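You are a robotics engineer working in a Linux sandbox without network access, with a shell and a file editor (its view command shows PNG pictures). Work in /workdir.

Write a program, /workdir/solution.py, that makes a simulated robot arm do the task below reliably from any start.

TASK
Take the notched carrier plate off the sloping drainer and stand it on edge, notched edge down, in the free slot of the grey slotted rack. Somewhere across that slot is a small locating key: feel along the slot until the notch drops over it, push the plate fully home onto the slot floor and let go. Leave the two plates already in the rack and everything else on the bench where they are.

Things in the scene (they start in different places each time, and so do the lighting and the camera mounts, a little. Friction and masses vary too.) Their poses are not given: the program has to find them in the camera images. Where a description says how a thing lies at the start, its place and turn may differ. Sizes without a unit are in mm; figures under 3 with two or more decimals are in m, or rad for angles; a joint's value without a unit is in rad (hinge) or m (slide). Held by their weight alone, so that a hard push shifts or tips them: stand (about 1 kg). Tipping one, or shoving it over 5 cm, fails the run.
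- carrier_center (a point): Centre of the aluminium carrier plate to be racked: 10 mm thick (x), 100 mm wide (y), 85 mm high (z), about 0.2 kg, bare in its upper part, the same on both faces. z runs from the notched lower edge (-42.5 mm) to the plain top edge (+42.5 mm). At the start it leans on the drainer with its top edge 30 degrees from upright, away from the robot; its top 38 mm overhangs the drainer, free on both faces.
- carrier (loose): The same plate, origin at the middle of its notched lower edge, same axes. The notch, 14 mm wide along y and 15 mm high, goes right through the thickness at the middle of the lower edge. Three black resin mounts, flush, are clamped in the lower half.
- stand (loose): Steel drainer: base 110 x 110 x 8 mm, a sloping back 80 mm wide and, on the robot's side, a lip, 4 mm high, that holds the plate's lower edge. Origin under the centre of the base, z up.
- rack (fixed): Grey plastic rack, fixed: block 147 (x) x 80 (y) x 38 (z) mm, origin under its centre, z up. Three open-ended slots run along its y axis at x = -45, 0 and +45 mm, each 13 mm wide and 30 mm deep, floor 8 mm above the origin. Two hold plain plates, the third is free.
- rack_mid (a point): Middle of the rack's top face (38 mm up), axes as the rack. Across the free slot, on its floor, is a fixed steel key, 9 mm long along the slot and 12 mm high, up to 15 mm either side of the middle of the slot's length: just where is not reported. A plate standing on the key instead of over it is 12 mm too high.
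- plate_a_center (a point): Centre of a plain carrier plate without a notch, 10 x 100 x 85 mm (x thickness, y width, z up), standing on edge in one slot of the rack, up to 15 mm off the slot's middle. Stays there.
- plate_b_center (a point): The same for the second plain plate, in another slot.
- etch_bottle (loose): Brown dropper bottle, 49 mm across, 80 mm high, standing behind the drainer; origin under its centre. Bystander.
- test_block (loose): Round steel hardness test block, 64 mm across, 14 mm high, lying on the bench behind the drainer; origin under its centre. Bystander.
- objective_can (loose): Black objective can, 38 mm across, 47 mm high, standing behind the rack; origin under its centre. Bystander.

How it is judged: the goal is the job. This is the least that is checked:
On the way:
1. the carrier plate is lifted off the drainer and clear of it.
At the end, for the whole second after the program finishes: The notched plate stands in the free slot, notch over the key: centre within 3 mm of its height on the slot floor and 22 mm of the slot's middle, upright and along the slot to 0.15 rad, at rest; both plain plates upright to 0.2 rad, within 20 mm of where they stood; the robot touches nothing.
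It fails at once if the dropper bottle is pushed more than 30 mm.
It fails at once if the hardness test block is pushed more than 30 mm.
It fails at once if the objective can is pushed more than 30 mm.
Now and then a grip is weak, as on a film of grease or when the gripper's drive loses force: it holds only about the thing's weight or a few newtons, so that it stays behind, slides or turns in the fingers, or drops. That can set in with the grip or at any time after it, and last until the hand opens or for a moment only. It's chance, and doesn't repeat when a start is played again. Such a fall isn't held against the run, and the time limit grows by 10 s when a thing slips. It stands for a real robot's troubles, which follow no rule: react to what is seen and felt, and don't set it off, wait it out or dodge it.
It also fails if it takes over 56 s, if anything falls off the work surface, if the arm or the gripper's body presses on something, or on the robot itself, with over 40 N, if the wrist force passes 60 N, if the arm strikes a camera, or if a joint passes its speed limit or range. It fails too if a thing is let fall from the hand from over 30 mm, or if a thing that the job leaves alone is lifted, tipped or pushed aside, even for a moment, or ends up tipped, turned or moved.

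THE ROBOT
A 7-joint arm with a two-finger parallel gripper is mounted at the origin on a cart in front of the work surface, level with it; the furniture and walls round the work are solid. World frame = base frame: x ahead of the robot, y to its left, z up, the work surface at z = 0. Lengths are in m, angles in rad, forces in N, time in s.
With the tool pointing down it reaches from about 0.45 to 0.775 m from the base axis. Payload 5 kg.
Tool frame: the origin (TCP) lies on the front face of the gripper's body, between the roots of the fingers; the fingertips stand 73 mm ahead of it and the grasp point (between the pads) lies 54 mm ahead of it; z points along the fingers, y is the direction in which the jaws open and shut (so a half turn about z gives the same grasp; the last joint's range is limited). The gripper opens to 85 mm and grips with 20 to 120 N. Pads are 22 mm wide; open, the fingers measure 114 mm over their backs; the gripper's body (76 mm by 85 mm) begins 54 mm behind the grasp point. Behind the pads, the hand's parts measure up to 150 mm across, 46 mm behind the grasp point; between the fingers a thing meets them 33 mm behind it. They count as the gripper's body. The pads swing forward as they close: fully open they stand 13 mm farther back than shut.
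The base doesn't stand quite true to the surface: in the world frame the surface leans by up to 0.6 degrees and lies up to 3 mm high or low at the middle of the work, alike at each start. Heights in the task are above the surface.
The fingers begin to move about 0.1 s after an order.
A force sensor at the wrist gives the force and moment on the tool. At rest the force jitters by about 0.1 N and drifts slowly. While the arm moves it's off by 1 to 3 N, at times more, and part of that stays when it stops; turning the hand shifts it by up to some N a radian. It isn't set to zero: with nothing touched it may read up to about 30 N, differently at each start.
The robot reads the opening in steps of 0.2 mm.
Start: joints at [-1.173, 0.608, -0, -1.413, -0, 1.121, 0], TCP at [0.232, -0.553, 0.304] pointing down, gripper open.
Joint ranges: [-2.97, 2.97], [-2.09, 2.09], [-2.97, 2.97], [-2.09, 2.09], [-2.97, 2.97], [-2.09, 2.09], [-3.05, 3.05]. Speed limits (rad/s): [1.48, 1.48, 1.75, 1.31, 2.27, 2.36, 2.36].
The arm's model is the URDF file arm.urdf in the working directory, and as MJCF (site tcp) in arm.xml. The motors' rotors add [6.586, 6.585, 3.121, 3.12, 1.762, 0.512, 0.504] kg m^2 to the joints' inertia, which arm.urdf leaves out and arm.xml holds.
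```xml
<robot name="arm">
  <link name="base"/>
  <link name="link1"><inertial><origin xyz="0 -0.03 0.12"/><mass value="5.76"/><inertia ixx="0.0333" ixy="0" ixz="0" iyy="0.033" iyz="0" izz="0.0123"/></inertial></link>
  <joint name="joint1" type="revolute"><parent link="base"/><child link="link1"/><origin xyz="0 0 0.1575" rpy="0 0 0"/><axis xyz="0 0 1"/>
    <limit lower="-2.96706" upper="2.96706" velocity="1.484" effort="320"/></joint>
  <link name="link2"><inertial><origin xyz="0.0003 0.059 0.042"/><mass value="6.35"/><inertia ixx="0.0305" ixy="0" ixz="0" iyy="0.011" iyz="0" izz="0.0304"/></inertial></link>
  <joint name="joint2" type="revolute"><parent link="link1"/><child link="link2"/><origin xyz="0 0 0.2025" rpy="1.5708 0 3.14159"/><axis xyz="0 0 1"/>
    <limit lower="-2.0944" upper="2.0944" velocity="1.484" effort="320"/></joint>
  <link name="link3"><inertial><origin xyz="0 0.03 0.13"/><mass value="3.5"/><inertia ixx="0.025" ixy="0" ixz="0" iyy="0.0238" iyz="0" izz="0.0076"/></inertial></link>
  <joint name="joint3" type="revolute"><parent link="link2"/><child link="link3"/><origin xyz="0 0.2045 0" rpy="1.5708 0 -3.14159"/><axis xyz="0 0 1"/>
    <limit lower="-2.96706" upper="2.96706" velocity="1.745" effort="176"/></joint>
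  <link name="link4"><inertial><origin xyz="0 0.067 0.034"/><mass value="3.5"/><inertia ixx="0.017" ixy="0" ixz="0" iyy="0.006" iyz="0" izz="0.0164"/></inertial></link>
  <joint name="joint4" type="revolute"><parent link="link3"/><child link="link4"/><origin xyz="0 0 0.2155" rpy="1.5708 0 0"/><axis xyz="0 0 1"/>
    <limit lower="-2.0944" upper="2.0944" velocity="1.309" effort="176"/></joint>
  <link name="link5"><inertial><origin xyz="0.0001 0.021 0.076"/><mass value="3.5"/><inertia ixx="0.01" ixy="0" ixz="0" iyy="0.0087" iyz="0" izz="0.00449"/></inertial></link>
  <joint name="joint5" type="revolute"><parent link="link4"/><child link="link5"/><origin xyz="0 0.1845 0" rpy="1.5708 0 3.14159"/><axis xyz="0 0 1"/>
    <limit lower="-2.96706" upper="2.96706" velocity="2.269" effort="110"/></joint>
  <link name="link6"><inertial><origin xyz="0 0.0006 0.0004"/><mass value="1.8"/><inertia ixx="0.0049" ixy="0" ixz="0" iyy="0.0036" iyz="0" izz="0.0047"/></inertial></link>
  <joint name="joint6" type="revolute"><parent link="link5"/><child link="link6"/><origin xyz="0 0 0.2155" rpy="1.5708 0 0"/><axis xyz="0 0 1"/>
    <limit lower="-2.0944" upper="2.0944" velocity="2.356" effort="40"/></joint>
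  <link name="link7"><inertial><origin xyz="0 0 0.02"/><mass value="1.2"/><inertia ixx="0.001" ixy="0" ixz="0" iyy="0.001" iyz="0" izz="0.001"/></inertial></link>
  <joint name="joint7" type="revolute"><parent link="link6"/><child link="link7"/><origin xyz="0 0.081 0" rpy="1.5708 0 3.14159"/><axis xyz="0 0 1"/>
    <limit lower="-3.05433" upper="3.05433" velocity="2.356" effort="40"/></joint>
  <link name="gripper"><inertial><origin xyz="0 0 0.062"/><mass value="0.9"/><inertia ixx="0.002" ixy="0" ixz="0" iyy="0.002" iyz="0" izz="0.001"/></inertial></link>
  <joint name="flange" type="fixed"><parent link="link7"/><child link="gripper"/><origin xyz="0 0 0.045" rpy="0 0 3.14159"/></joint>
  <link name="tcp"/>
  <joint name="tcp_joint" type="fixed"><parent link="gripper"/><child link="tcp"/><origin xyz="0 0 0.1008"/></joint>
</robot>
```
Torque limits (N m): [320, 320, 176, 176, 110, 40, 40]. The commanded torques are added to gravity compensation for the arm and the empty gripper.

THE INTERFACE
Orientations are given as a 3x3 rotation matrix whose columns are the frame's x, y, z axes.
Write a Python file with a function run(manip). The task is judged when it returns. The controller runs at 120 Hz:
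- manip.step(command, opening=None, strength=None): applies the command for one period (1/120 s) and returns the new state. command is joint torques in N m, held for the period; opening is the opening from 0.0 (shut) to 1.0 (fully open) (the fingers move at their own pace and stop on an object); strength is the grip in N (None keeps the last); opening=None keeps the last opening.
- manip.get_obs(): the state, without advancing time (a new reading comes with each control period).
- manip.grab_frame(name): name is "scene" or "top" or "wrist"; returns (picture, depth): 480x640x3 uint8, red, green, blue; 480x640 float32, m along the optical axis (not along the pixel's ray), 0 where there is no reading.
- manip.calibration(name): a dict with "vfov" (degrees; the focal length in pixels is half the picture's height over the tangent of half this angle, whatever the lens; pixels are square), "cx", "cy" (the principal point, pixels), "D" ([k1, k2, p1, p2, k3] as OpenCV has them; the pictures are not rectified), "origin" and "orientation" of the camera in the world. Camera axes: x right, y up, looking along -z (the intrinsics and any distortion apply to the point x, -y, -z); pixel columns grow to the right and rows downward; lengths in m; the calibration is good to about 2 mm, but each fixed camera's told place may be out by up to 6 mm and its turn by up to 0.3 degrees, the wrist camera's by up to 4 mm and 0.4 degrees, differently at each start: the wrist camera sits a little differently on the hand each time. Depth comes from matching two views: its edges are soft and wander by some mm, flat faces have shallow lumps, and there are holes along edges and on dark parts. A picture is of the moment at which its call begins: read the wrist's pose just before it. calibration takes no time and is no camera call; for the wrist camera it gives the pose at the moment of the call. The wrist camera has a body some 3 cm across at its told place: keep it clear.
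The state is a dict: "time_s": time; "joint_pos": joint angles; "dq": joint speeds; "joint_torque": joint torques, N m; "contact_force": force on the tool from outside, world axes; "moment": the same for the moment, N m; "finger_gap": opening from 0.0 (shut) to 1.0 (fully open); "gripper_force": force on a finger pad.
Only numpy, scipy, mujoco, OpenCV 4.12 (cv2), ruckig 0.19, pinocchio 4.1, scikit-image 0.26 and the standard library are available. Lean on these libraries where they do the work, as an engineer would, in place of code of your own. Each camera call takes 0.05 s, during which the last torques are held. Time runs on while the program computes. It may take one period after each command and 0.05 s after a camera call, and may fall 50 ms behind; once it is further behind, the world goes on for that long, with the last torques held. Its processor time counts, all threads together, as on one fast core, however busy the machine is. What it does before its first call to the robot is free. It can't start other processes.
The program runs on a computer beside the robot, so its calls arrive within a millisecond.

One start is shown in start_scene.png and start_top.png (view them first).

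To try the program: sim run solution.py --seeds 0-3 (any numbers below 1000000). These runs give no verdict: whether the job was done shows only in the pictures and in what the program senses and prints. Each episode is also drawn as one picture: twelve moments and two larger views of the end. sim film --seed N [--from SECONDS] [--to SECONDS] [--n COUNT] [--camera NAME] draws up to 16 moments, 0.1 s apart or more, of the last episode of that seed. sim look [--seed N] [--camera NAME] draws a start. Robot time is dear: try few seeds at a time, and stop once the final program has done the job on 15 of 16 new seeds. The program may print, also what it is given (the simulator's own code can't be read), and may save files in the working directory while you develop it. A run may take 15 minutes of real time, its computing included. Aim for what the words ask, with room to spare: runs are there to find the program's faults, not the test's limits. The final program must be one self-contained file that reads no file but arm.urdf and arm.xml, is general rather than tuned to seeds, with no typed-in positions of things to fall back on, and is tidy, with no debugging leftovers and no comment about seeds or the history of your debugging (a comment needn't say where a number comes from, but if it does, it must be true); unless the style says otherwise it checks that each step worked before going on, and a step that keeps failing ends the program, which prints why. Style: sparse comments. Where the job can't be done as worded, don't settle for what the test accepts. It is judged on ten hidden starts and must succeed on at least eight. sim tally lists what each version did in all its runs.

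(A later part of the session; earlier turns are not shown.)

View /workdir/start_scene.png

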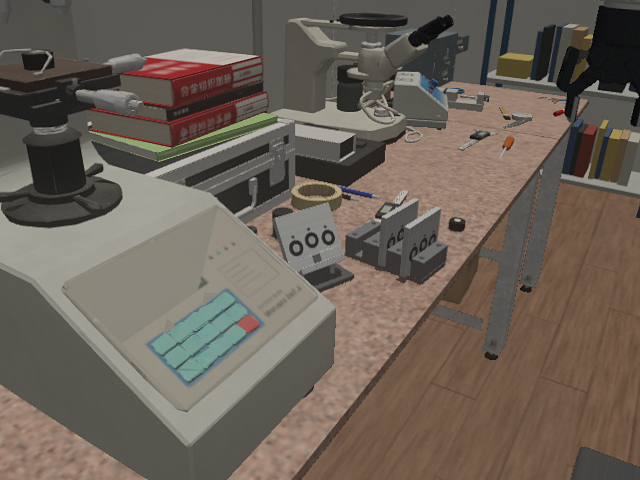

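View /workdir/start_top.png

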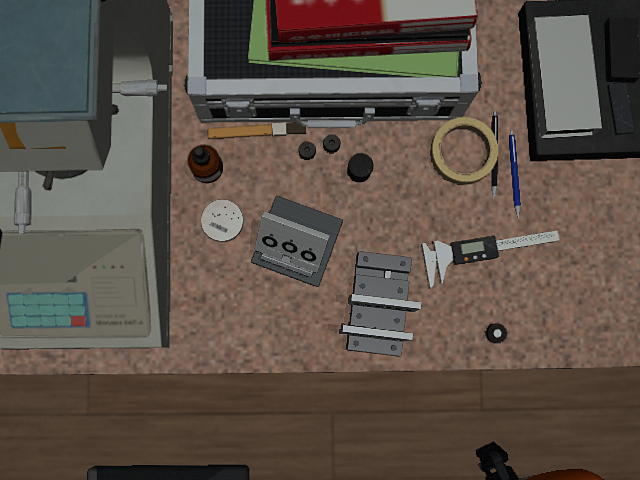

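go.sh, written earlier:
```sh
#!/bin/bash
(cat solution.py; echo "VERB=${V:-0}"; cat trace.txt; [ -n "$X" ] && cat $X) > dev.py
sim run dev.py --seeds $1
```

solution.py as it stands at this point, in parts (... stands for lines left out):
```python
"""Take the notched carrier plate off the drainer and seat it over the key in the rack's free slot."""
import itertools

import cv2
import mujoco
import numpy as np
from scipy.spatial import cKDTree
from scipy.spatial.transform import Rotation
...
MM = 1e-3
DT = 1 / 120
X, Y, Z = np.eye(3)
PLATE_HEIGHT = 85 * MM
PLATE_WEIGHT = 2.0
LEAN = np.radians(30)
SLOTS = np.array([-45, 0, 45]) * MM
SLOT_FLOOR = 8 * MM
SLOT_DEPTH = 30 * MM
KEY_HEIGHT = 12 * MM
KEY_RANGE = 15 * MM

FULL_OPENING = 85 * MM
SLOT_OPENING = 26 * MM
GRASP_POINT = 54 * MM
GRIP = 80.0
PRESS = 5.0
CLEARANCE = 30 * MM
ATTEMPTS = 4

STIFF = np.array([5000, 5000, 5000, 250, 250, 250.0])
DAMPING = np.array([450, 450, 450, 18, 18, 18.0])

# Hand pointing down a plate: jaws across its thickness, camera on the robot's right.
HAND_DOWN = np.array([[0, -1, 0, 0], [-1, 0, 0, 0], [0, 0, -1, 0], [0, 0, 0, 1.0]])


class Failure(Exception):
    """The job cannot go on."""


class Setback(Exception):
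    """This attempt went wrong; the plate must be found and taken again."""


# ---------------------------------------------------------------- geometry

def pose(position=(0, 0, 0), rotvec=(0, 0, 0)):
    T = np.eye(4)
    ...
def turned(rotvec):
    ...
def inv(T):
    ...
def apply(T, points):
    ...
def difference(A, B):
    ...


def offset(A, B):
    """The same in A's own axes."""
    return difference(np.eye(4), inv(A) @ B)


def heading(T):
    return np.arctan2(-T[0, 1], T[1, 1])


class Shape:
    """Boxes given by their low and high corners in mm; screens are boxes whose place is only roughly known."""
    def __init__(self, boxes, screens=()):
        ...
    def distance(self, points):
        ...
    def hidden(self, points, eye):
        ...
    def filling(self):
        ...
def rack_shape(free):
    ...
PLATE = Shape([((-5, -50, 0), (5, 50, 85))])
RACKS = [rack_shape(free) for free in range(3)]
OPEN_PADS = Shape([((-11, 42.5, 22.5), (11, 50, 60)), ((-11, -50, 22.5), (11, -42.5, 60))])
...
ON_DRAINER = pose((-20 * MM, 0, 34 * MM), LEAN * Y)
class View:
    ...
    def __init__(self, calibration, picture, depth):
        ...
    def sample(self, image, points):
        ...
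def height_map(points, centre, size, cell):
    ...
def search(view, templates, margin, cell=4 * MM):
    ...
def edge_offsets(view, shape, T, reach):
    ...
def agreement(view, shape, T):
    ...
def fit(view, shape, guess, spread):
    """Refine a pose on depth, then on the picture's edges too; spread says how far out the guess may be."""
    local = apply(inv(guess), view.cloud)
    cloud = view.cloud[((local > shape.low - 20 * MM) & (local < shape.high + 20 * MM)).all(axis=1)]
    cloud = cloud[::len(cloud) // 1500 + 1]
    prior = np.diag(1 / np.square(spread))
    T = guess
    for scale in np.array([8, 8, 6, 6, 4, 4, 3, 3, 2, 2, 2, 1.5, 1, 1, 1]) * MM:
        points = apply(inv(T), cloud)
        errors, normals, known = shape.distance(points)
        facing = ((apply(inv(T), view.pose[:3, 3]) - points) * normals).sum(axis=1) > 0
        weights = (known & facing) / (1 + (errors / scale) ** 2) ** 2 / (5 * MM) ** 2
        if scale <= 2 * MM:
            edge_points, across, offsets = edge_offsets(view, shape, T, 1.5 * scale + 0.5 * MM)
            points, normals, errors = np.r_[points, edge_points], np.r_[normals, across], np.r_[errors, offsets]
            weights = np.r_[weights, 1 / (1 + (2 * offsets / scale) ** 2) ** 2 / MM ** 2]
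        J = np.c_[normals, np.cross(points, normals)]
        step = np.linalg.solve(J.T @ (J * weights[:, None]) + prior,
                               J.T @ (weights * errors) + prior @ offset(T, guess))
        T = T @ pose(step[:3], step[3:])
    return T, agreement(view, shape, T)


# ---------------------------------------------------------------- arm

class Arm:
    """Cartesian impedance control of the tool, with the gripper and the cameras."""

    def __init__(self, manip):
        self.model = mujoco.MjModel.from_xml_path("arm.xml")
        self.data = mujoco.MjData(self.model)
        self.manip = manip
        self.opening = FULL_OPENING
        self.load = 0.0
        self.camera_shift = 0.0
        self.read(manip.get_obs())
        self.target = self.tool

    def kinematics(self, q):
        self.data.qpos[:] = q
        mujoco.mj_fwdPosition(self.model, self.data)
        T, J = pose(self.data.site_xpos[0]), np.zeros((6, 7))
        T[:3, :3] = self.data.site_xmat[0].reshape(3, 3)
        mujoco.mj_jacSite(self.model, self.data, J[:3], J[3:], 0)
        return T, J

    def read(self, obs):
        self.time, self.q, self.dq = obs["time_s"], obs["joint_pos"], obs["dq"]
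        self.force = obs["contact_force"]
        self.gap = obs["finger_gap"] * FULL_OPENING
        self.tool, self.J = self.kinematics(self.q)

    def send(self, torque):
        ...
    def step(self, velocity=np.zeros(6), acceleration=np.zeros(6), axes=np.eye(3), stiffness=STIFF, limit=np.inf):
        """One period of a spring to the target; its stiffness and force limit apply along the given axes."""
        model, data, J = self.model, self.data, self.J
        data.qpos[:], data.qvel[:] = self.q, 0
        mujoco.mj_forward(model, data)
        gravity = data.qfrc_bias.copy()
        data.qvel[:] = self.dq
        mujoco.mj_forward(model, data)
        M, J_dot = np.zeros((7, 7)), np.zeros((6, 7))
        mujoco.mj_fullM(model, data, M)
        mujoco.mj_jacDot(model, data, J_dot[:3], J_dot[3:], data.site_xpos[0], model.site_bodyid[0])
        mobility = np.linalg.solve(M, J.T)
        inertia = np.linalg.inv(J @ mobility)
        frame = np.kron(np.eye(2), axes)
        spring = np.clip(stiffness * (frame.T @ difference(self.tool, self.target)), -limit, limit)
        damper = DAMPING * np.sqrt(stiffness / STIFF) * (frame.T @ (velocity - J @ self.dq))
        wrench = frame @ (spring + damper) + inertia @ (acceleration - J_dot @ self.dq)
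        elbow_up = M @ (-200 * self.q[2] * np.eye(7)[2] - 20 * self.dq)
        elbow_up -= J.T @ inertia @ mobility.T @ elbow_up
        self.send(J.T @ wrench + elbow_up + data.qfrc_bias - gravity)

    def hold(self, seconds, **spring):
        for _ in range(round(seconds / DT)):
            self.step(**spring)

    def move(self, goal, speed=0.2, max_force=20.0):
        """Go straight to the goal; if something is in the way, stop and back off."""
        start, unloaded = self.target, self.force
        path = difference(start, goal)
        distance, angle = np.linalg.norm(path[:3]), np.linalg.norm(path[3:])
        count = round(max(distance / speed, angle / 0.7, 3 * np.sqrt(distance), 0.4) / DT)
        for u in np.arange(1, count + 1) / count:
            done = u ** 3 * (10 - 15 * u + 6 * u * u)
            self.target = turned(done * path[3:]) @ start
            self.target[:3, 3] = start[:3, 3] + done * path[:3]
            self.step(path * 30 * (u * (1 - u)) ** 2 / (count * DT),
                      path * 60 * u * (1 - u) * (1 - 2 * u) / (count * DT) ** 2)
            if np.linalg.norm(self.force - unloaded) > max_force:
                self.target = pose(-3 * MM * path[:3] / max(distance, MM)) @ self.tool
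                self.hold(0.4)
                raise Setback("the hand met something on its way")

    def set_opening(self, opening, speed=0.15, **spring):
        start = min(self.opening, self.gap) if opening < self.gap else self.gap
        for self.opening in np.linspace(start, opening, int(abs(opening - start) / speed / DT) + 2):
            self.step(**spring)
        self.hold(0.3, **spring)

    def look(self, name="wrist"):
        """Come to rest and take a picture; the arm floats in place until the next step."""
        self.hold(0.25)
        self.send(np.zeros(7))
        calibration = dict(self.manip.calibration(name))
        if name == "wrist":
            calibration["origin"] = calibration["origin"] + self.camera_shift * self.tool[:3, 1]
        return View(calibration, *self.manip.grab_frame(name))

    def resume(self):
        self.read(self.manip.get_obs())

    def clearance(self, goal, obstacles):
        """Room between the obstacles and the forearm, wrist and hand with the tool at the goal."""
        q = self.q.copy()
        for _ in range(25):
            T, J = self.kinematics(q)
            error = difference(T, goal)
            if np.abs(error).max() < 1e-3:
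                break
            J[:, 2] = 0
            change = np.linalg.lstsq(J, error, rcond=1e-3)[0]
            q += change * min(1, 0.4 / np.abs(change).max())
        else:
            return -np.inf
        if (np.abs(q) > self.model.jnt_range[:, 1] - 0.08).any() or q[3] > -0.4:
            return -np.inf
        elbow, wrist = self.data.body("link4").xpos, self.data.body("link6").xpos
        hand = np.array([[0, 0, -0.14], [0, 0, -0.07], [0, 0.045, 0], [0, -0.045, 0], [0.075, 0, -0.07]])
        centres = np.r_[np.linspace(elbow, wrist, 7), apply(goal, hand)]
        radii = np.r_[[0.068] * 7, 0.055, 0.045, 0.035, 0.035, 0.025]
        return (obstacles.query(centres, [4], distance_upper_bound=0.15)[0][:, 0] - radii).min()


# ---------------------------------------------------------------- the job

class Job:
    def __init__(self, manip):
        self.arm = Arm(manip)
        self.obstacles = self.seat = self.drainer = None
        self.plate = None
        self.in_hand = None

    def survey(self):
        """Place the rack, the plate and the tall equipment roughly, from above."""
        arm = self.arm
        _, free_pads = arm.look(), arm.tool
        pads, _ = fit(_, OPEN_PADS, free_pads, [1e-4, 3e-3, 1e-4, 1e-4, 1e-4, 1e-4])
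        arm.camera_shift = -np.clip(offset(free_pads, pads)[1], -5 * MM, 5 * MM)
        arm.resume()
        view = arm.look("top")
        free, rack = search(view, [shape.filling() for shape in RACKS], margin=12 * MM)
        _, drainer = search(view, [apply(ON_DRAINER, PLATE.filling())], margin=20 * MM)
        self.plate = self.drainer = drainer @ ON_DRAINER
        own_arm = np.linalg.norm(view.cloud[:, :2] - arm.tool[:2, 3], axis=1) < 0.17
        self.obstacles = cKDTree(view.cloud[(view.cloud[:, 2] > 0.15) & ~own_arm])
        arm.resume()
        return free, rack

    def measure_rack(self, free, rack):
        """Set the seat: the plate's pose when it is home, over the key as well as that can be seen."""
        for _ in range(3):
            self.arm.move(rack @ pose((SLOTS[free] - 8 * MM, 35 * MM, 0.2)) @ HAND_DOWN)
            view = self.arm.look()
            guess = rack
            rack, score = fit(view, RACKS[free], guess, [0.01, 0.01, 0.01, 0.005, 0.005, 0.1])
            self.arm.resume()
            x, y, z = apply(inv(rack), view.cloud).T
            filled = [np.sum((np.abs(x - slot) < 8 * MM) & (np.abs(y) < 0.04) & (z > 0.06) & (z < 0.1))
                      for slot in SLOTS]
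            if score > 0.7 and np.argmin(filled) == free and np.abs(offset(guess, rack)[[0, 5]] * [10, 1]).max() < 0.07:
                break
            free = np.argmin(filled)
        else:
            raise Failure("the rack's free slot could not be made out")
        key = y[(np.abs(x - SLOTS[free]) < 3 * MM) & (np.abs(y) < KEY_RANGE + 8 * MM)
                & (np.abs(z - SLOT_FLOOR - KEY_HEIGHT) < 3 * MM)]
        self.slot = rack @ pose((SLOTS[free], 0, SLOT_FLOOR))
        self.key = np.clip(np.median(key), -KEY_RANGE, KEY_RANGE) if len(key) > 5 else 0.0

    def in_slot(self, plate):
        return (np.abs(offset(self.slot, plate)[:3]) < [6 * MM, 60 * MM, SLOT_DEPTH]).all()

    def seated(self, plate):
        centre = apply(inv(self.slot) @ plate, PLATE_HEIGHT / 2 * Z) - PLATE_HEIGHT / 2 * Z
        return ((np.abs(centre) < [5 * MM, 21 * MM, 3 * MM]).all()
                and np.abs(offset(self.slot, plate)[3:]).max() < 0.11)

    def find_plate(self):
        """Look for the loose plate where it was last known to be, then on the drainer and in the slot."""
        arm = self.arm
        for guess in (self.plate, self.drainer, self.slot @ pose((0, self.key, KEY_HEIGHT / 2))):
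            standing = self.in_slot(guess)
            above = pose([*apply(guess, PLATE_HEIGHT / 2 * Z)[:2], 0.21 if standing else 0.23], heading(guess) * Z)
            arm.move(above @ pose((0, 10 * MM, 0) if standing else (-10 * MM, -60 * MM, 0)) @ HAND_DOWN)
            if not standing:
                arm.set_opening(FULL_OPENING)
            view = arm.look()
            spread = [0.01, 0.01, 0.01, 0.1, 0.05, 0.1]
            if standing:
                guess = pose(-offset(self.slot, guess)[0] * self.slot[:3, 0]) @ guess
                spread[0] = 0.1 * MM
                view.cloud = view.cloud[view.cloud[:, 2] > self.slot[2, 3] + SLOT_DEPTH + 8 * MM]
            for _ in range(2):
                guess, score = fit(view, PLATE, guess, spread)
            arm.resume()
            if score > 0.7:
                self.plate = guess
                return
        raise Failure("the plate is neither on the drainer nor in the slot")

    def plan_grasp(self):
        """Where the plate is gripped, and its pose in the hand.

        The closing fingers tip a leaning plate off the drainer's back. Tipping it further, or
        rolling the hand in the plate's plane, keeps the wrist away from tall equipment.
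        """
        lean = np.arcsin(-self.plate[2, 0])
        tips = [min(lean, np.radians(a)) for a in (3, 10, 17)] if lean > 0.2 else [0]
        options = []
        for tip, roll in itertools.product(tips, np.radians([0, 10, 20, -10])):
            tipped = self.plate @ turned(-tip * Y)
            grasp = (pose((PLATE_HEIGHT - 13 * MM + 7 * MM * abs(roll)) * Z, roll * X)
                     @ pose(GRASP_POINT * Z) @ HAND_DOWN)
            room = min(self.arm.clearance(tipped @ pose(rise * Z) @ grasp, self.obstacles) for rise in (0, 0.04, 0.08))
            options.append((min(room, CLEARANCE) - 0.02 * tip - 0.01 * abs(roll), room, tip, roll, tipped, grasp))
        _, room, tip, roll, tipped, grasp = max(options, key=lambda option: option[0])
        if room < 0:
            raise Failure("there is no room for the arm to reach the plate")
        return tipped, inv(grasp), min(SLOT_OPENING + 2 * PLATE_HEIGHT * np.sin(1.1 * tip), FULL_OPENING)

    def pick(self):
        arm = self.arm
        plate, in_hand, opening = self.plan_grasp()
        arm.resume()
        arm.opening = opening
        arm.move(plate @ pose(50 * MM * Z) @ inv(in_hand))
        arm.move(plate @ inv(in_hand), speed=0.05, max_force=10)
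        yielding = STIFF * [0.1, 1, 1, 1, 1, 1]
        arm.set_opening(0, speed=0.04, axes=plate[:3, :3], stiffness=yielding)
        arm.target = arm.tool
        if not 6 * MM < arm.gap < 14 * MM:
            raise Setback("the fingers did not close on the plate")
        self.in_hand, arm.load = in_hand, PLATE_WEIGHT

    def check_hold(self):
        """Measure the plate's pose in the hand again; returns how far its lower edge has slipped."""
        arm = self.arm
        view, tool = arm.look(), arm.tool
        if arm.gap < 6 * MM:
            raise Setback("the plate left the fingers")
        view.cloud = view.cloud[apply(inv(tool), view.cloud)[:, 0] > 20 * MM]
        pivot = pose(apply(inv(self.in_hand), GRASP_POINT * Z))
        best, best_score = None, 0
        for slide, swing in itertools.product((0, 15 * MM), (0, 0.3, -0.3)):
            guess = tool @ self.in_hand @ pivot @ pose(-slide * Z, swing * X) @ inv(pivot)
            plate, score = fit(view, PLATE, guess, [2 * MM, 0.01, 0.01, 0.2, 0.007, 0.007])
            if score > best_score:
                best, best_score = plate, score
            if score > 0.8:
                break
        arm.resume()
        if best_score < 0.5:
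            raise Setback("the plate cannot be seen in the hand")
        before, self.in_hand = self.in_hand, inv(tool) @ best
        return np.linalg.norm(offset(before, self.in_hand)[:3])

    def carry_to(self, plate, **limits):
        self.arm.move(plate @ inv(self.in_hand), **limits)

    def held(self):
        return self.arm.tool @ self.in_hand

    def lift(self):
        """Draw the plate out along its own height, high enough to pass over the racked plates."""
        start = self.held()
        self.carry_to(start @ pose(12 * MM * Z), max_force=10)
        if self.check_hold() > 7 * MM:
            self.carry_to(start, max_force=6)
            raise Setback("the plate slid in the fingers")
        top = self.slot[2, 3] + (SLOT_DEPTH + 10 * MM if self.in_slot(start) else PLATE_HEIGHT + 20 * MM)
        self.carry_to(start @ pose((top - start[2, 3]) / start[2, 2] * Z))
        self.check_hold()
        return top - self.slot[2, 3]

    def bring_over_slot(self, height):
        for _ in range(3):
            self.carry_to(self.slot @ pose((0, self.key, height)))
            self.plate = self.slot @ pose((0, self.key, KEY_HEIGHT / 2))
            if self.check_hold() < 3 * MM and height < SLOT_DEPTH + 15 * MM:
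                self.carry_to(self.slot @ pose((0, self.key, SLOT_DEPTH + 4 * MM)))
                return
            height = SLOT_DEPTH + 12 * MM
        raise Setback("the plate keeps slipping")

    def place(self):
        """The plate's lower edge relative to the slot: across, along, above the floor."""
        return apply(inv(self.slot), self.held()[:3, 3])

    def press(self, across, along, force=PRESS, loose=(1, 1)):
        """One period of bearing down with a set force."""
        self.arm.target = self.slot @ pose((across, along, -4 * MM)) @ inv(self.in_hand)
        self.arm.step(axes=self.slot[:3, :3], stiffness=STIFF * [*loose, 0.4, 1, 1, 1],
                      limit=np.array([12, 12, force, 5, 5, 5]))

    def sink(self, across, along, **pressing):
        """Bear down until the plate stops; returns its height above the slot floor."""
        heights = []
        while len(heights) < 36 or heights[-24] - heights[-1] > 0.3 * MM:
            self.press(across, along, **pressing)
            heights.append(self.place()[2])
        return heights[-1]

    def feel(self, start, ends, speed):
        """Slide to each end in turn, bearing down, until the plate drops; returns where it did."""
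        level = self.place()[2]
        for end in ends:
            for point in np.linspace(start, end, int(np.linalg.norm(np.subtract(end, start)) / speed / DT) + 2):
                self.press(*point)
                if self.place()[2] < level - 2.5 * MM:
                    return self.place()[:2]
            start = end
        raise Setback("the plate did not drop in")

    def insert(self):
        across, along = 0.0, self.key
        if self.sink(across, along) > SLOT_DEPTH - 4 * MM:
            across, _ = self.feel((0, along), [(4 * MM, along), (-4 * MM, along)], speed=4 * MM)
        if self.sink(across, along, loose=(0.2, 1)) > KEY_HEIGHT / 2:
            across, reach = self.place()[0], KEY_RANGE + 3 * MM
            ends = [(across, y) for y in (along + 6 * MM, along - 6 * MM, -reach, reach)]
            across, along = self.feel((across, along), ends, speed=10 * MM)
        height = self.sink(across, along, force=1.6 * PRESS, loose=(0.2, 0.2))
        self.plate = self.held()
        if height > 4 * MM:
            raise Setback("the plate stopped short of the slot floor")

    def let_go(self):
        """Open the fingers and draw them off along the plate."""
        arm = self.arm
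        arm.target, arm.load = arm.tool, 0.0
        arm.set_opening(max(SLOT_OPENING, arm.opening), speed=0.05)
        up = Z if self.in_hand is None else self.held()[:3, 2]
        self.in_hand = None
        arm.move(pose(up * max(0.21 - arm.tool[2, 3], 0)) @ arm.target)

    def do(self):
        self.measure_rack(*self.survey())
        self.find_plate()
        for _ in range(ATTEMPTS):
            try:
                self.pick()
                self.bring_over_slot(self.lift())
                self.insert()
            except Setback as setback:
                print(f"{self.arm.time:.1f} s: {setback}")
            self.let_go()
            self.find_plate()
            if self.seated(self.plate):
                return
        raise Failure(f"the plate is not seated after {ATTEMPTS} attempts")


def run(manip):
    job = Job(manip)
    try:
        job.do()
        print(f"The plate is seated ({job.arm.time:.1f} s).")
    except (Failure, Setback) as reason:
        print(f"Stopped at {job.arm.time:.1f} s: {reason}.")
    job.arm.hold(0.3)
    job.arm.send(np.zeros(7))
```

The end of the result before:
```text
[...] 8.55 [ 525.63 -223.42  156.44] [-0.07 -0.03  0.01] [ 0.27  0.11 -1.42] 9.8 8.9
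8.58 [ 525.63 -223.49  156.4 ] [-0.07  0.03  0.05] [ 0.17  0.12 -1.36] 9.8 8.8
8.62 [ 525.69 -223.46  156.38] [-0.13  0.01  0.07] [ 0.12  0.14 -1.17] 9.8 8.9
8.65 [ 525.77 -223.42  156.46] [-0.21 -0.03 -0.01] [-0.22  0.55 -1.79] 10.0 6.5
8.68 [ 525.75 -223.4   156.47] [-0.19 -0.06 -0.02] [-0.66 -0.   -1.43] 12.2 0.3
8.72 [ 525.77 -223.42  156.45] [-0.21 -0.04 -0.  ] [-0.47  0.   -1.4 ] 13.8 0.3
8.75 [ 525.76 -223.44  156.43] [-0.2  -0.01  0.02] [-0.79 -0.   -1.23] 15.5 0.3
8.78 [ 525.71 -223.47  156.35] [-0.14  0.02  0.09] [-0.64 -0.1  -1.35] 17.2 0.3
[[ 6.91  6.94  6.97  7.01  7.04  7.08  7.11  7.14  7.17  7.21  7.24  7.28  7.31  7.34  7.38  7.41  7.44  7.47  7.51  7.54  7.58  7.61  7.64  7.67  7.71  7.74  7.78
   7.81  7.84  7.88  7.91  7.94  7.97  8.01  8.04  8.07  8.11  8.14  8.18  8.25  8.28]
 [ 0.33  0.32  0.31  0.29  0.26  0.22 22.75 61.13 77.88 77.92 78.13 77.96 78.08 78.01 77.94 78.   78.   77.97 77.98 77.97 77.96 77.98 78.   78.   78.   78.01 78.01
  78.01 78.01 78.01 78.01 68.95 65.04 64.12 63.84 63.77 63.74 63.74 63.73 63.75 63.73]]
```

```bash
cd /workdir; python - <<'E'
s=open('solution.py').read()
def rep(a,b):
    global s
    assert s.count(a)==1,a
    s=s.replace(a,b)
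rep('''STIFF = np''','''SPEED_LIMITS = np.array([1.48, 1.48, 1.75, 1.31, 2.27, 2.36, 2.36])
STIFF = np''')
rep('"""This attempt went wrong; the plate must be found and taken again."""','"""A step went wrong in a way that another try may put right."""')
rep('''def heading(T):''','''def part_way(start, path, share):
    T = turned(share * path[3:]) @ start
    T[:3, 3] = start[:3, 3] + share * path[:3]
    return T


def heading(T):''')
rep('''        self.camera_shift = 0.0
''','''        self.camera_shift = 0.0
        self.floating = False
''')
rep('''        self.force = obs["contact_force"]
''','''        self.force, self.pad_force = obs["contact_force"], obs["gripper_force"]
''')
rep('''    def read(self, obs):''','''    def solve(self, goal, q):
        """Elbow-up joint angles for a tool pose, starting from q."""
        for _ in range(25):
            T, J = self.kinematics(q)
            error = difference(T, goal)
            if np.abs(error).max() < 1e-3:
                return q if (np.abs(q) < self.model.jnt_range[:, 1] - 0.05).all() else None
            J[:, 2] = 0
            change = np.linalg.lstsq(J, error, rcond=1e-3)[0]
            q = q + change * min(1, 0.4 / np.abs(change).max())
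        return None

    def read(self, obs):''')
rep('''        model, data, J = self.model''','''        if self.floating:
            self.floating = False
            self.read(self.manip.get_obs())
        model, data, J = self.model''')
a=s.index('    def move(self');b=s.index('    def set_opening')
s=s[:a]+'''    def duration(self, path, speed):
        """Time for a minimum-jerk move that keeps the joints well within their speed limits."""
        joints = [self.q]
        for share in np.arange(1, 5) / 4:
            joints.append(self.solve(part_way(self.target, path, share), joints[-1]))
            if joints[-1] is None:
                raise Failure("a move is out of the arm's reach")
        at_limit = 1.875 * 4 * (np.abs(np.diff(joints, axis=0)) / SPEED_LIMITS).max()
        distance, angle = np.linalg.norm(path[:3]), np.linalg.norm(path[3:])
        return max(at_limit / 0.75, distance / speed, angle / 0.7, 3 * np.sqrt(distance), 0.2)

    def move(self, goal, speed=0.2, max_force=15.0, min_grip=-np.inf):
        """Go straight to the goal; stop short if something is in the way or the grip fades."""
        start, unloaded = self.target, self.force
        path = difference(start, goal)
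        count = round(self.duration(path, speed) / DT)
        for u in np.arange(1, count + 1) / count:
            self.target = part_way(start, path, u ** 3 * (10 - 15 * u + 6 * u * u))
            self.step(path * 30 * (u * (1 - u)) ** 2 / (count * DT),
                      path * 60 * u * (1 - u) * (1 - 2 * u) / (count * DT) ** 2)
            if np.linalg.norm(self.force - unloaded) > max_force:
                self.target = pose(-3 * MM * path[:3] / max(np.linalg.norm(path[:3]), MM)) @ self.tool
                self.hold(0.3)
                raise Setback("the hand met something on its way")
            if self.pad_force < min_grip:
                self.target = part_way(self.tool, self.J @ self.dq, 0.06)
                self.hold(0.1)
                raise Setback("the grip went weak")

'''+s[b:]
rep('''        self.hold(0.25)
        self.send(np.zeros(7))
''','''        self.hold(0.12)
        self.send(np.zeros(7))
        self.floating = True
''')
rep('''    def resume(self):
        self.read(self.manip.get_obs())

''','')
a=s.index('        q = self.q.copy()');b=s.index('        elbow, wrist =')
s=s[:a]+'''        q = self.solve(goal, self.q)
        if q is None or abs(q[3]) < 0.4:
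            return -np.inf
'''+s[b:]
rep('"""Room between the obstacles and the forearm, wrist and hand with the tool at the goal."""','"""Room between the obstacles and the forearm, wrist and hand; none if the arm is at full stretch."""')
s=s[:s.index('class Job:')]+'''class Job:
    def __init__(self, manip):
        self.arm = Arm(manip)
        self.obstacles = None
        self.slot = None        # pose of the middle of the free slot's floor
        self.key = 0.0          # where along the slot the key seems to be
        self.on_drainer = None  # the plate's pose at the start
        self.plate = None       # its pose when last out of the hand
        self.in_hand = None     # its pose in the tool frame while held

    def centre_camera(self):
        """Correct the wrist camera's sideways place by the open pads, which lie evenly about the tool's axis."""
        arm = self.arm
        view = arm.look()
        pads, _ = fit(view, OPEN_PADS, arm.tool, [1e-4, 3 * MM, 1e-4, 1e-4, 1e-4, 1e-4])
        arm.camera_shift = -np.clip(offset(arm.tool, pads)[1], -5 * MM, 5 * MM)

    def survey(self):
        """Place the rack, the plate and the tall equipment roughly, from above."""
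        view = self.arm.look("top")
        free, rack = search(view, [shape.filling() for shape in RACKS], margin=12 * MM)
        _, drainer = search(view, [apply(ON_DRAINER, PLATE.filling())], margin=20 * MM)
        self.plate = self.on_drainer = drainer @ ON_DRAINER
        own_arm = np.linalg.norm(view.cloud[:, :2] - self.arm.tool[:2, 3], axis=1) < 0.17
        self.obstacles = cKDTree(view.cloud[(view.cloud[:, 2] > 0.15) & ~own_arm])
        return free, rack

    def measure_slot(self, free, rack):
        """Look straight into the free slot, with the hand turned as it will be when inserting."""
        for _ in range(3):
            self.arm.move(rack @ pose((SLOTS[free] - 8 * MM, 35 * MM, 0.2)) @ HAND_DOWN)
            view, guess = self.arm.look(), rack
            rack, score = fit(view, RACKS[free], guess, [0.01, 0.01, 0.01, 0.005, 0.005, 0.1])
            x, y, z = apply(inv(rack), view.cloud).T
            tall = (np.abs(y) < 0.04) & (z > 0.06) & (z < 0.1)
            emptiest = np.argmin([np.sum(tall & (np.abs(x - slot) < 8 * MM)) for slot in SLOTS])
            correction = np.abs(offset(guess, rack))
            if score > 0.7 and emptiest == free and correction[0] < 7 * MM and correction[5] < 0.07:
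                break
            free = emptiest
        else:
            raise Failure("the rack's free slot could not be made out")
        self.slot = rack @ pose((SLOTS[free], 0, SLOT_FLOOR))
        key = y[(np.abs(x - SLOTS[free]) < 3 * MM) & (np.abs(y) < KEY_RANGE + 8 * MM)
                & (np.abs(z - SLOT_FLOOR - KEY_HEIGHT) < 3 * MM)]
        if len(key) > 5:
            self.key = np.clip(np.median(key), -KEY_RANGE, KEY_RANGE)

    def over_key(self, height):
        return self.slot @ pose((0, self.key, height))

    def in_slot(self, plate):
        return (np.abs(offset(self.slot, plate)[:3]) < [6 * MM, 50 * MM, SLOT_DEPTH - 4 * MM]).all()

    def seated(self, plate):
        centre = apply(inv(self.slot) @ plate, PLATE_HEIGHT / 2 * Z) - PLATE_HEIGHT / 2 * Z
        return ((np.abs(centre) < [5 * MM, 21 * MM, 3 * MM]).all()
                and (np.abs(offset(self.slot, plate)[3:]) < [0.05, 0.12, 0.08]).all())

    def mask_rack(self, view):
        view.cloud = view.cloud[view.cloud[:, 2] > self.slot[2, 3] + SLOT_DEPTH + 8 * MM]

    def plate_in_slot(self, guess):
        guess = pose(-offset(self.slot, guess)[0] * self.slot[:3, 0]) @ guess
        self.arm.move(self.slot @ pose((-8 * MM, self.key + 10 * MM, LOOK_HEIGHT - SLOT_FLOOR)) @ HAND_DOWN)
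        view = self.arm.look()
        self.mask_rack(view)
        # Seen edge-on, the plate's lean follows from its lower edge being in the slot.
        guesses = [guess] + [self.over_key(KEY_HEIGHT) @ turned(swing * X) for swing in (0, 0.2, -0.2)]
        return best_fit(view, guesses, [0.1 * MM, 0.01, 0.01, 0.1, 0.05, 0.1])

    def plate_on_drainer(self, guess):
        above = pose([*apply(guess, PLATE_HEIGHT / 2 * Z)[:2], LOOK_HEIGHT + 20 * MM], heading(guess) * Z)
        self.arm.opening = FULL_OPENING
        self.arm.move(above @ pose((-10 * MM, -60 * MM, 0)) @ HAND_DOWN)
        guesses = [guess @ pose(shift * MM) for shift in (0 * Y, 20 * Y, -20 * Y, -20 * Z)]
        return best_fit(self.arm.look(), guesses, [0.01, 0.01, 0.01, 0.1, 0.05, 0.1])

    def find_plate(self):
        """Look for the loose plate where it should be, then in the other place it can stand."""
        if self.in_slot(self.plate):
            places = (self.plate_in_slot, self.plate), (self.plate_on_drainer, self.on_drainer)
        else:
            places = (self.plate_on_drainer, self.plate), (self.plate_in_slot, self.over_key(0))
        for look, guess in places + places[:1]:
            plate, score = look(guess)
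            if score > 0.65:
                self.plate = plate
                return
        raise Failure("the plate stands neither on the drainer nor in the slot, and cannot be gripped lying down")

    def plan_grasp(self):
        """The plate's pose once gripped, its pose in the hand, and the opening to approach with.

        The closing fingers tip a leaning plate off the drainer's back. Tipping it further, or
        rolling the hand in the plate's plane, keeps the wrist away from tall equipment.
        """
        tips = [0] if self.in_slot(self.plate) else np.radians([3, 10, 17])
        options = []
        for tip, roll in itertools.product(tips, np.radians([0, 10, 20, -10])):
            tipped = self.plate @ turned(-tip * Y)
            bite = 13 * MM - 7 * MM * abs(roll)
            grasp = pose((PLATE_HEIGHT - bite) * Z, roll * X) @ pose(GRASP_POINT * Z) @ HAND_DOWN
            stations = tipped, tipped @ pose(APPROACH * Z), pose(80 * MM * Z) @ tipped
            room = min(self.arm.clearance(station @ grasp, self.obstacles) for station in stations)
            options.append((min(room, CLEARANCE) - 0.02 * tip - 0.01 * abs(roll), room, tip, tipped, grasp))
        _, room, tip, tipped, grasp = max(options, key=lambda option: option[0])
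        if room < 0:
            raise Failure("there is no room for the arm to reach the plate")
        return tipped, inv(grasp), min(SLOT_OPENING + 2.2 * PLATE_HEIGHT * np.sin(tip), FULL_OPENING)

    def pick(self):
        arm = self.arm
        plate, in_hand, arm.opening = self.plan_grasp()
        arm.move(plate @ pose(APPROACH * Z) @ inv(in_hand))
        arm.move(plate @ inv(in_hand), speed=0.05, max_force=10)
        arm.set_opening(0, axes=plate[:3, :3], stiffness=STIFF * [0.1, 1, 1, 1, 1, 1])
        arm.target = arm.tool
        if not self.holding():
            raise Setback("the fingers did not close on the plate")
        self.in_hand, arm.load = in_hand, PLATE_WEIGHT

    def holding(self):
        return 6 * MM < self.arm.gap < 14 * MM

    def held(self):
        return self.arm.tool @ self.in_hand

    def carry_to(self, plate, **limits):
        self.arm.move(plate @ inv(self.in_hand), **limits)

    def check_hold(self):
        """Measure the plate's pose in the hand again; returns how far its lower edge has slipped."""
        view = self.arm.look()
        tool, before = self.arm.tool, self.in_hand
        if not self.holding():
            raise Setback("the plate left the fingers")
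        view.cloud = view.cloud[apply(inv(tool), view.cloud)[:, 0] > 20 * MM]
        if self.in_slot(self.held()):
            self.mask_rack(view)
        pivot = pose(apply(inv(before), GRASP_POINT * Z))
        guesses = [self.held() @ pivot @ pose(slide * Z, swing * X) @ inv(pivot)
                   for swing, slide in itertools.product((0, 0.3, -0.3), (0, -15 * MM, 12 * MM))]
        plate, score = best_fit(view, guesses, [2 * MM, 0.01, 0.01, 0.2, 0.007, 0.007])
        if score < 0.5:
            raise Setback("the plate cannot be seen in the hand")
        self.in_hand = inv(tool) @ plate
        return np.linalg.norm(offset(before, self.in_hand)[:3])

    def press(self, place, force=PRESS, loose=(1, 1)):
        """One period of bearing down with a set force towards a plate pose."""
        self.arm.target = place @ pose(-4 * MM * Z) @ inv(self.in_hand)
        self.arm.step(axes=place[:3, :3], stiffness=STIFF * [*loose, 0.4, 1, 1, 1],
                      limit=np.array([12, 12, force, 5, 5, 5]))

    def sink(self, place, **pressing):
        """Bear down until the plate stops; returns its height above the place."""
        heights = []
        while len(heights) < 36 or heights[-24] - heights[-1] > 0.3 * MM:
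            self.press(place, **pressing)
            heights.append(offset(place, self.held())[2])
        self.arm.target = self.arm.tool
        return heights[-1]

    def feel(self, path, speed):
        """Slide through (across, along) points in the slot, bearing down, until the plate drops; returns where."""
        level = offset(self.slot, self.held())[2]
        for start, end in zip(path, path[1:]):
            for point in np.linspace(start, end, int(np.linalg.norm(np.subtract(end, start)) / speed / DT) + 2):
                self.press(self.slot @ pose((*point, 0)))
                across, along, height = offset(self.slot, self.held())[:3]
                if height < level - 2.5 * MM:
                    return across, along
        self.arm.target = self.arm.tool
        raise Setback("the plate did not drop in")

    def lift(self):
        """Draw the plate out and raise it above what it must pass; if it slips, put it back."""
        start = self.held()
        height = SLOT_DEPTH + 15 * MM if self.in_slot(start) else PLATE_HEIGHT + 20 * MM
        drawn = start @ pose(12 * MM * Z)
        raised = pose((self.slot[2, 3] + height - drawn[2, 3]) * Z) @ drawn
        try:
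            for goal in (drawn, raised):
                self.carry_to(goal, max_force=10, min_grip=WEAK_GRIP)
                if self.check_hold() > 7 * MM or self.arm.pad_force < WEAK_GRIP:
                    raise Setback("the plate is not held firmly")
        except Setback:
            self.put_back(start)
            raise
        return height

    def put_back(self, place):
        with contextlib.suppress(Setback):
            self.check_hold()
            if offset(place, self.held())[2] > 12 * MM:
                self.carry_to(place @ pose(8 * MM * Z), max_force=6)
        if self.holding():
            self.sink(place, force=3, loose=(0.2, 1))

    def enter_slot(self, height):
        """Bring the plate over the slot and lower it until it stops inside."""
        self.carry_to(self.over_key(height))
        self.plate = self.over_key(0)
        if height > SLOT_DEPTH + 15 * MM:
            self.check_hold()
        self.carry_to(self.over_key(SLOT_DEPTH + 8 * MM), max_force=8)
        self.check_hold()
        self.carry_to(self.over_key(SLOT_DEPTH + 3 * MM), max_force=8)
        self.sink(self.over_key(0))
        if not self.in_slot(self.held()):
            across, along = self.feel([(x * MM, self.key) for x in (0, 4, -4)], speed=4 * MM)
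            self.sink(self.slot @ pose((across, along, 0)), loose=(0.2, 1))
        slip = self.check_hold()
        if not self.in_slot(self.held()):
            raise Setback("the plate did not enter the slot")
        return slip

    def insert(self, height):
        for _ in range(ATTEMPTS):
            try:
                slip = self.enter_slot(height)
                break
            except Setback as setback:
                if not self.holding() or self.in_slot(self.held()):
                    raise
                self.report(setback)
                self.arm.move(pose(15 * MM * Z) @ self.arm.target)
                height = max(offset(self.slot, self.held())[2], SLOT_DEPTH + 15 * MM)
        else:
            raise Failure("the plate could not be brought into the slot")
        if slip > 5 * MM:
            raise Setback("the plate slid in the fingers")
        across, along, height = offset(self.slot, self.held())[:3]
        if height > KEY_HEIGHT / 2:
            reach = np.copysign(KEY_RANGE + 4 * MM, along)
            stops = along, along + 6 * MM, along - 6 * MM, reach, -reach
            across, along = self.feel([(across, y) for y in stops], speed=12 * MM)
        if self.sink(self.slot @ pose((across, along, 0)), force=1.6 * PRESS, loose=(0.2, 0.2)) > 4 * MM:
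            raise Setback("the plate stopped short of the slot floor")
        self.plate = self.held()

    def let_go(self):
        """Open the fingers and draw them off along the plate."""
        arm = self.arm
        arm.target, arm.load, self.in_hand = arm.tool, 0.0, None
        if self.in_slot(self.plate):
            arm.set_opening(SLOT_OPENING)
        else:
            arm.set_opening(max(arm.opening, 2.5 * SLOT_OPENING))
        jaws = arm.tool[:3, 1]
        up = Z - jaws * jaws[2]
        arm.move(pose(up / up[2] * max(LOOK_HEIGHT - arm.tool[2, 3], 0)) @ arm.target)

    def report(self, setback):
        print(f"{self.arm.time:.1f} s: {setback}")

    def do(self):
        self.centre_camera()
        self.measure_slot(*self.survey())
        self.find_plate()
        for _ in range(ATTEMPTS):
            try:
                self.pick()
                self.insert(self.lift())
            except Setback as setback:
                self.report(setback)
            self.let_go()
            self.find_plate()
            if self.seated(self.plate):
                return
        raise Failure(f"the plate is not seated after {ATTEMPTS} attempts")


def run(manip):
    job = Job(manip)
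    try:
        job.do()
        print(f"The plate is seated ({job.arm.time:.1f} s).")
    except (Failure, Setback) as reason:
        print(f"Stopped at {job.arm.time:.1f} s: {reason}.")
    job.arm.hold(0.3)
    job.arm.send(np.zeros(7))
'''
rep('import itertools','import contextlib\nimport itertools')
rep('GRIP = 80.0\n','GRIP = 80.0\nWEAK_GRIP = 35.0\n')
rep('CLEARANCE = 30 * MM\n','APPROACH = 50 * MM\nLOOK_HEIGHT = 0.21\nCLEARANCE = 30 * MM\n')
rep('speed=0.15, **spring):\n        start = min(self.opening, self.gap) if opening < self.gap else self.gap\n        for self.opening in np.linspace(start, opening, int(abs(opening - start) / speed / DT) + 2):\n',
    'speed=0.045, **spring):\n        for width in np.linspace(self.gap, opening, int(abs(opening - self.gap) / speed / DT) + 2):\n            self.opening = width\n')
rep('''    return T, agreement(view, shape, T)
''','''    return T, agreement(view, shape, T)


def best_fit(view, guesses, spread):
    """Fit the plate from one guess after another until it agrees well with the picture."""
    fits = []
    for guess in guesses:
        plate, score = fit(view, PLATE, guess, spread)
        if np.linalg.norm(offset(guess, plate)[:3]) > 5 * MM:
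            plate, score = fit(view, PLATE, plate, spread)
        fits.append((plate, score))
        if score > 0.8:
            break
    return max(fits, key=lambda result: result[1])
''')
open('solution.py','w').write(s)
t=open('trace.txt').read()
t=t.replace("measure_rack","measure_slot").replace("s.place()*1e3","offset(s.slot,s.held())[:3]*1e3").replace("s.arm.clearance(r[0]@pose(h*Z)@inv(r[1]),s.obstacles)","s.arm.clearance(pose(h*Z)@r[0]@inv(r[1]),s.obstacles)").replace("round(s.key*1e3,1),round(s.arm.camera_shift*1e3,1)","'key %.1f shift %.1f'%(s.key*1e3,s.arm.camera_shift*1e3)")
open('trace.txt','w').write(t)
E
cat > inj.txt <<'E'
# fault injection, one kind per run
N=int(open('d/count').read());open('d/count','w').write(str(N+1))
print('FAULT',N)
_ms=Job.measure_slot
def ms(s,*a):
    _ms(s,*a)
    if N in(0,2): s.true=s.key;s.key+=(-.016 if s.key>0 else .016)
    if N==1: s.slot=s.slot@pose((-.003,0,0));s.key+=.004
Job.measure_slot=ms
if N==2:
    _fe=Job.feel
    def fe(s,*a,**k):
        Job.feel=_fe;raise Setback('injected: left on the key')
    Job.feel=fe
if N in(3,4):
    _send=Arm.send;T0=[None]
    def send(s,t):
        trig=s.load and (s.tool[2,3]>.19 if N==3 else s.tool[1,3]<-.36)
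        if trig and T0[0] is None:T0[0]=s.time
        o=s.opening
        if T0[0] and s.time<T0[0]+.075:s.opening=.0105
        _send(s,t);s.opening=o
    Arm.send=send
E
for n in 0 1 2 3 4; do echo $n > d/count; X=inj.txt ./go.sh $((10+n)); done
```

```text
seed 10: ran (41.78 s, 0.13 s of it while the program computed)
  peaks (forces smoothed over 0.04 s; joint_speed as a share of its limit): {'wrist_N': 11.48, 'joint_speed': 0.5}
  printed:
    FAULT 0
     2.56 measure_slot (array([ 567.43, -420.72,    5.41,  -12.25,   -0.02,   -0.02]), 'key -5.1 shift 2.1')
     3.50 plan_grasp ('tip', -3, 'roll', 10, array([ 561.38, -272.74,   31.64,   10.85,   29.25,    0.07]), 'room', 52)
     7.87 check_hold (array([   0.18,  -11.79, -126.57,    0.03,    0.04,   -9.47]), 'gap 9.8 grip 6')
     8.87 sink [-39.94 142.1   24.77]
    8.9 s: the grip went weak
    13.38 seated (np.False_, array([-36.86, 143.47,  26.36,  23.14,  29.13,   0.2 ]))
    13.38 plan_grasp ('tip', -3, 'roll', 10, array([ 561.83, -272.69,   31.71,   10.88,   29.12,    0.17]), 'room', 52)
    17.99 check_hold (array([  -0.19,  -11.73, -127.25,   -0.26,    0.26,   -9.66]), 'gap 8.9 grip 80')
    18.34 sink [-37.85 142.96  27.19]
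    18.3 s: the hand met something on its way
    22.89 seated (np.False_, array([-36.31, 142.57,  26.38,  23.08,  29.13,   0.14]))
    22.89 plan_grasp ('tip', -3, 'roll', 10, array([ 562.19, -273.68,   31.73,   10.82,   29.12,    0.11]), 'room', 52)
    27.49 check_hold (array([  -0.32,  -11.73, -127.14,   -0.31,    0.34,   -9.67]), 'gap 8.9 grip 78')
    28.45 check_hold (array([  -0.34,  -11.61, -127.11,   -0.22,    0.51,   -9.63]), 'gap 8.9 grip 78')
    29.82 check_hold (array([  -0.64,  -11.76, -127.16,   -0.13,    0.57,   -9.7 ]), 'gap 8.9 grip 78')
    30.77 check_hold (array([  -0.76,  -11.6 , -127.14,   -0.08,    0.66,   -9.63]), 'gap 8.9 grip 78')
    32.49 sink [ 0.02 10.9  11.74]
    32.62 check_hold (array([  -0.85,  -11.65, -127.11,   -0.12,    0.74,   -9.67]), 'gap 8.9 grip 78')
    37.37 feel [-0.24 -3.64  9.32]
    37.91 sink [-0.32 -4.2   0.12]
    40.12 seated (np.True_, array([-0.01, -1.26, -0.15,  0.22,  0.73,  0.24]))
    The plate is seated (40.1 s).
    tag 42508
    WEAK 7.43-8.97 grip 7
seed 10 drawn, picture: /workdir/pics/film_13_10.png
1 run
seed 11: ran (19.38 s, 0.1 s of it while the program computed)
  peaks (forces smoothed over 0.04 s; joint_speed as a share of its limit): {'wrist_N': 13.37, 'joint_speed': 0.59}
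  printed:
    FAULT 1
     2.54 measure_slot (array([ 575.6 , -424.12,    3.84,  -16.2 ,    0.06,    0.01]), 'key 0.1 shift -0.9')
     3.67 plan_grasp ('tip', -3, 'roll', 0, array([ 503.27, -240.67,   31.15,   -1.25,   30.02,    0.29]), 'room', 40)
     7.53 check_hold (array([  -0.22,    0.39, -125.18,   -0.04,    0.08,    0.12]), 'gap 9.0 grip 78')
     8.47 check_hold (array([  -0.33,    0.39, -125.2 ,    0.02,    0.18,    0.07]), 'gap 9.0 grip 78')
     9.91 check_hold (array([  -0.35,    0.27, -125.14,    0.05,    0.26,    0.16]), 'gap 9.0 grip 78')
    10.86 check_hold (array([  -0.43,    0.26, -125.15,    0.12,    0.27,    0.11]), 'gap 9.0 grip 78')
    11.49 sink [-0.02  4.11 30.73]
    12.37 feel [ 2.95  4.21 28.18]
    13.47 sink [ 3.28  4.19 12.47]
    13.59 check_hold (array([  -0.55,    0.37, -125.27,    0.05,    0.36,    0.07]), 'gap 9.0 grip 78')
    15.09 feel [ 3.02  0.28 10.01]
    15.64 sink [ 3.49 -0.29  0.54]
    17.73 seated (np.True_, array([ 0.  , -0.21,  0.29, -0.44,  2.32,  0.11]))
    The plate is seated (17.7 s).
    tag 41337
seed 11 drawn, picture: /workdir/pics/film_14_11.png
1 run
seed 12: ran (29.92 s)
  peaks (forces smoothed over 0.04 s; joint_speed as a share of its limit): {'wrist_N': 13.76, 'joint_speed': 0.64}
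  printed:
    FAULT 2
     2.24 measure_slot (array([ 497.58, -401.13,    7.87,  -11.12,    0.11,   -0.01]), 'key 11.6 shift 0.4')
     3.33 plan_grasp ('tip', -3, 'roll', 10, array([ 446.51, -224.37,   35.13,   11.39,   29.43,    0.29]), 'room', 64)
     6.94 check_hold (array([   0.24,  -12.68, -125.9 ,    0.11,   -0.18,   -9.92]), 'gap 8.9 grip 78')
     7.89 check_hold (array([   0.06,  -12.74, -125.95,   -0.05,   -0.21,   -9.89]), 'gap 8.9 grip 78')
     9.38 check_hold (array([   0.17,  -12.74, -126.01,    0.01,   -0.22,   -9.96]), 'gap 8.9 grip 78')
    10.33 check_hold (array([   0.12,  -12.68, -125.95,   -0.02,   -0.14,   -9.89]), 'gap 8.9 grip 78')
    11.99 sink [ 0.01 -4.49 12.45]
    12.12 check_hold (array([   0.11,  -12.73, -125.94,   -0.03,   -0.18,   -9.92]), 'gap 8.9 grip 78')
    12.1 s: injected: left on the key
    14.18 seated (np.False_, array([ -0.02, -13.64,   7.2 ,   0.19,  -0.42,  14.62]))
    14.18 plan_grasp ('tip', 0, 'roll', 0, array([ 494.94, -414.51,   15.07,  -10.92,   -0.31,   14.61]), 'room', 1000)
    17.35 check_hold (array([   0.15,   -0.15, -126.47,    0.03,   -0.19,    0.03]), 'gap 8.9 grip 78')
    18.02 check_hold (array([   0.02,   -0.32, -126.57,    0.02,   -0.18,   -0.11]), 'gap 9.3 grip 37')
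    19.07 check_hold (array([   0.11,   -4.89, -129.56,    0.06,   -0.2 ,   -2.77]), 'gap 8.5 grip 81')
    20.72 sink [-0.03 -4.45 12.69]
    20.84 check_hold (array([   0.04,   -4.77, -129.71,   -0.01,   -0.16,   -2.8 ]), 'gap 8.5 grip 81')
    25.78 feel [-0.11 11.37 10.07]
    26.35 sink [-1.13 12.1   0.59]
    28.26 seated (np.True_, array([ 0.01, 11.17,  0.72,  0.37, -0.9 , -0.11]))
    The plate is seated (28.3 s).
    tag 41706
seed 12 drawn, picture: /workdir/pics/film_15_12.png
1 run
seed 13: ran (35.51 s, 0.09 s of it while the program computed)
  peaks (forces smoothed over 0.04 s; joint_speed as a share of its limit): {'wrist_N': 11.32, 'joint_speed': 0.53}
  printed:
    FAULT 3
     2.53 measure_slot (array([ 520.5 , -352.6 ,    8.14,   -8.17,    0.01,   -0.02]), 'key 9.7 shift -2.4')
     3.91 plan_grasp ('tip', -17, 'roll', 0, array([ 468.47, -211.22,   34.3 ,   32.57,   29.74,   -0.26]), 'room', 31)
     8.31 check_hold (array([   0.11,   -0.4 , -124.45,    0.04,    0.2 ,   -0.19]), 'gap 8.9 grip 78')
     9.01 check_hold (array([   0.36,    0.25, -133.5 ,    0.1 ,    0.06,    0.29]), 'gap 8.4 grip 80')
    10.51 sink [-70.87 133.21  28.5 ]
    10.5 s: the grip went weak
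    13.62 seated (np.False_, array([-71.4 , 132.27,  26.18,  40.74,  29.68,  -0.14]))
    13.62 plan_grasp ('tip', -17, 'roll', 0, array([ 468.63, -211.51,   34.28,   32.57,   29.7 ,   -0.15]), 'room', 32)
    17.81 check_hold (array([   0.19,    0.11, -124.55,    0.09,    0.08,    0.04]), 'gap 9.8 grip 7')
    18.16 sink [-70.65 132.91  27.93]
    18.2 s: the grip went weak
    21.31 seated (np.False_, array([-71.36, 132.25,  26.14,  40.76,  29.68,  -0.16]))
    21.31 plan_grasp ('tip', -17, 'roll', 0, array([ 468.67, -211.54,   34.24,   32.59,   29.71,   -0.17]), 'room', 32)
    25.72 check_hold (array([  -0.17,    0.02, -124.22,    0.04,    0.38,   -0.02]), 'gap 8.9 grip 78')
    26.66 check_hold (array([  -0.04,    0.17, -124.09,    0.18,    0.33,    0.22]), 'gap 8.9 grip 78')
    27.99 check_hold (array([  -0.18,   -0.03, -124.14,    0.1 ,    0.38,    0.06]), 'gap 8.9 grip 78')
    28.94 check_hold (array([  -0.18,   -0.01, -124.13,    0.05,    0.39,    0.07]), 'gap 8.9 grip 78')
    31.39 sink [-0.04  9.78 -0.06]
    31.52 check_hold (array([  -0.17,   -0.07, -124.17,    0.08,    0.39,   -0.01]), 'gap 8.9 grip 78')
    31.87 sink [ 0.05  9.74 -0.11]
    33.85 seated (np.True_, array([-0.02,  8.52, -0.12, -0.38,  0.18, -0.36]))
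    The plate is seated (33.9 s).
    tag 43622
    WEAK 8.78-8.86 grip 1
    WEAK 17.43-18.27 grip 7
seed 13 drawn, picture: /workdir/pics/film_16_13.png
1 run
seed 14: ran (17.43 s, 0.11 s of it while the program computed)
  peaks (forces smoothed over 0.04 s; joint_speed as a share of its limit): {'wrist_N': 9.87, 'joint_speed': 0.67}
  printed:
    FAULT 4
     2.25 measure_slot (array([ 485.17, -426.75,    6.96,   11.8 ,   -0.05,    0.01]), 'key -4.9 shift -1.2')
     3.52 plan_grasp ('tip', -3, 'roll', 10, array([ 554.19, -272.04,   33.38,   21.41,   29.85,   -0.44]), 'room', 45)
     7.62 check_hold (array([   0.19,  -11.94, -125.7 ,    0.12,    0.  ,   -9.59]), 'gap 8.9 grip 78')
     8.57 check_hold (array([   0.13,  -11.87, -125.75,    0.19,    0.08,   -9.61]), 'gap 8.9 grip 78')
    10.16 check_hold (array([   0.6 ,  -14.28, -140.34,    0.21,   -0.23,   -9.05]), 'gap 7.9 grip 79')
    11.02 check_hold (array([   0.78,  -14.69, -140.51,    0.17,   -0.41,   -9.36]), 'gap 7.9 grip 79')
    13.27 sink [ 0.01 -4.69 -0.08]
    13.39 check_hold (array([   0.66,  -14.52, -140.46,    0.01,   -0.35,   -9.26]), 'gap 7.9 grip 80')
    13.74 sink [-0.03 -4.6  -0.  ]
    15.78 seated (np.True_, array([ 0.  , -4.55, -0.07, -0.12, -0.21,  0.17]))
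    The plate is seated (15.8 s).
    tag 41220
    WEAK 9.47-9.57 grip 1
seed 14 drawn, picture: /workdir/pics/film_17_14.png
1 run
```

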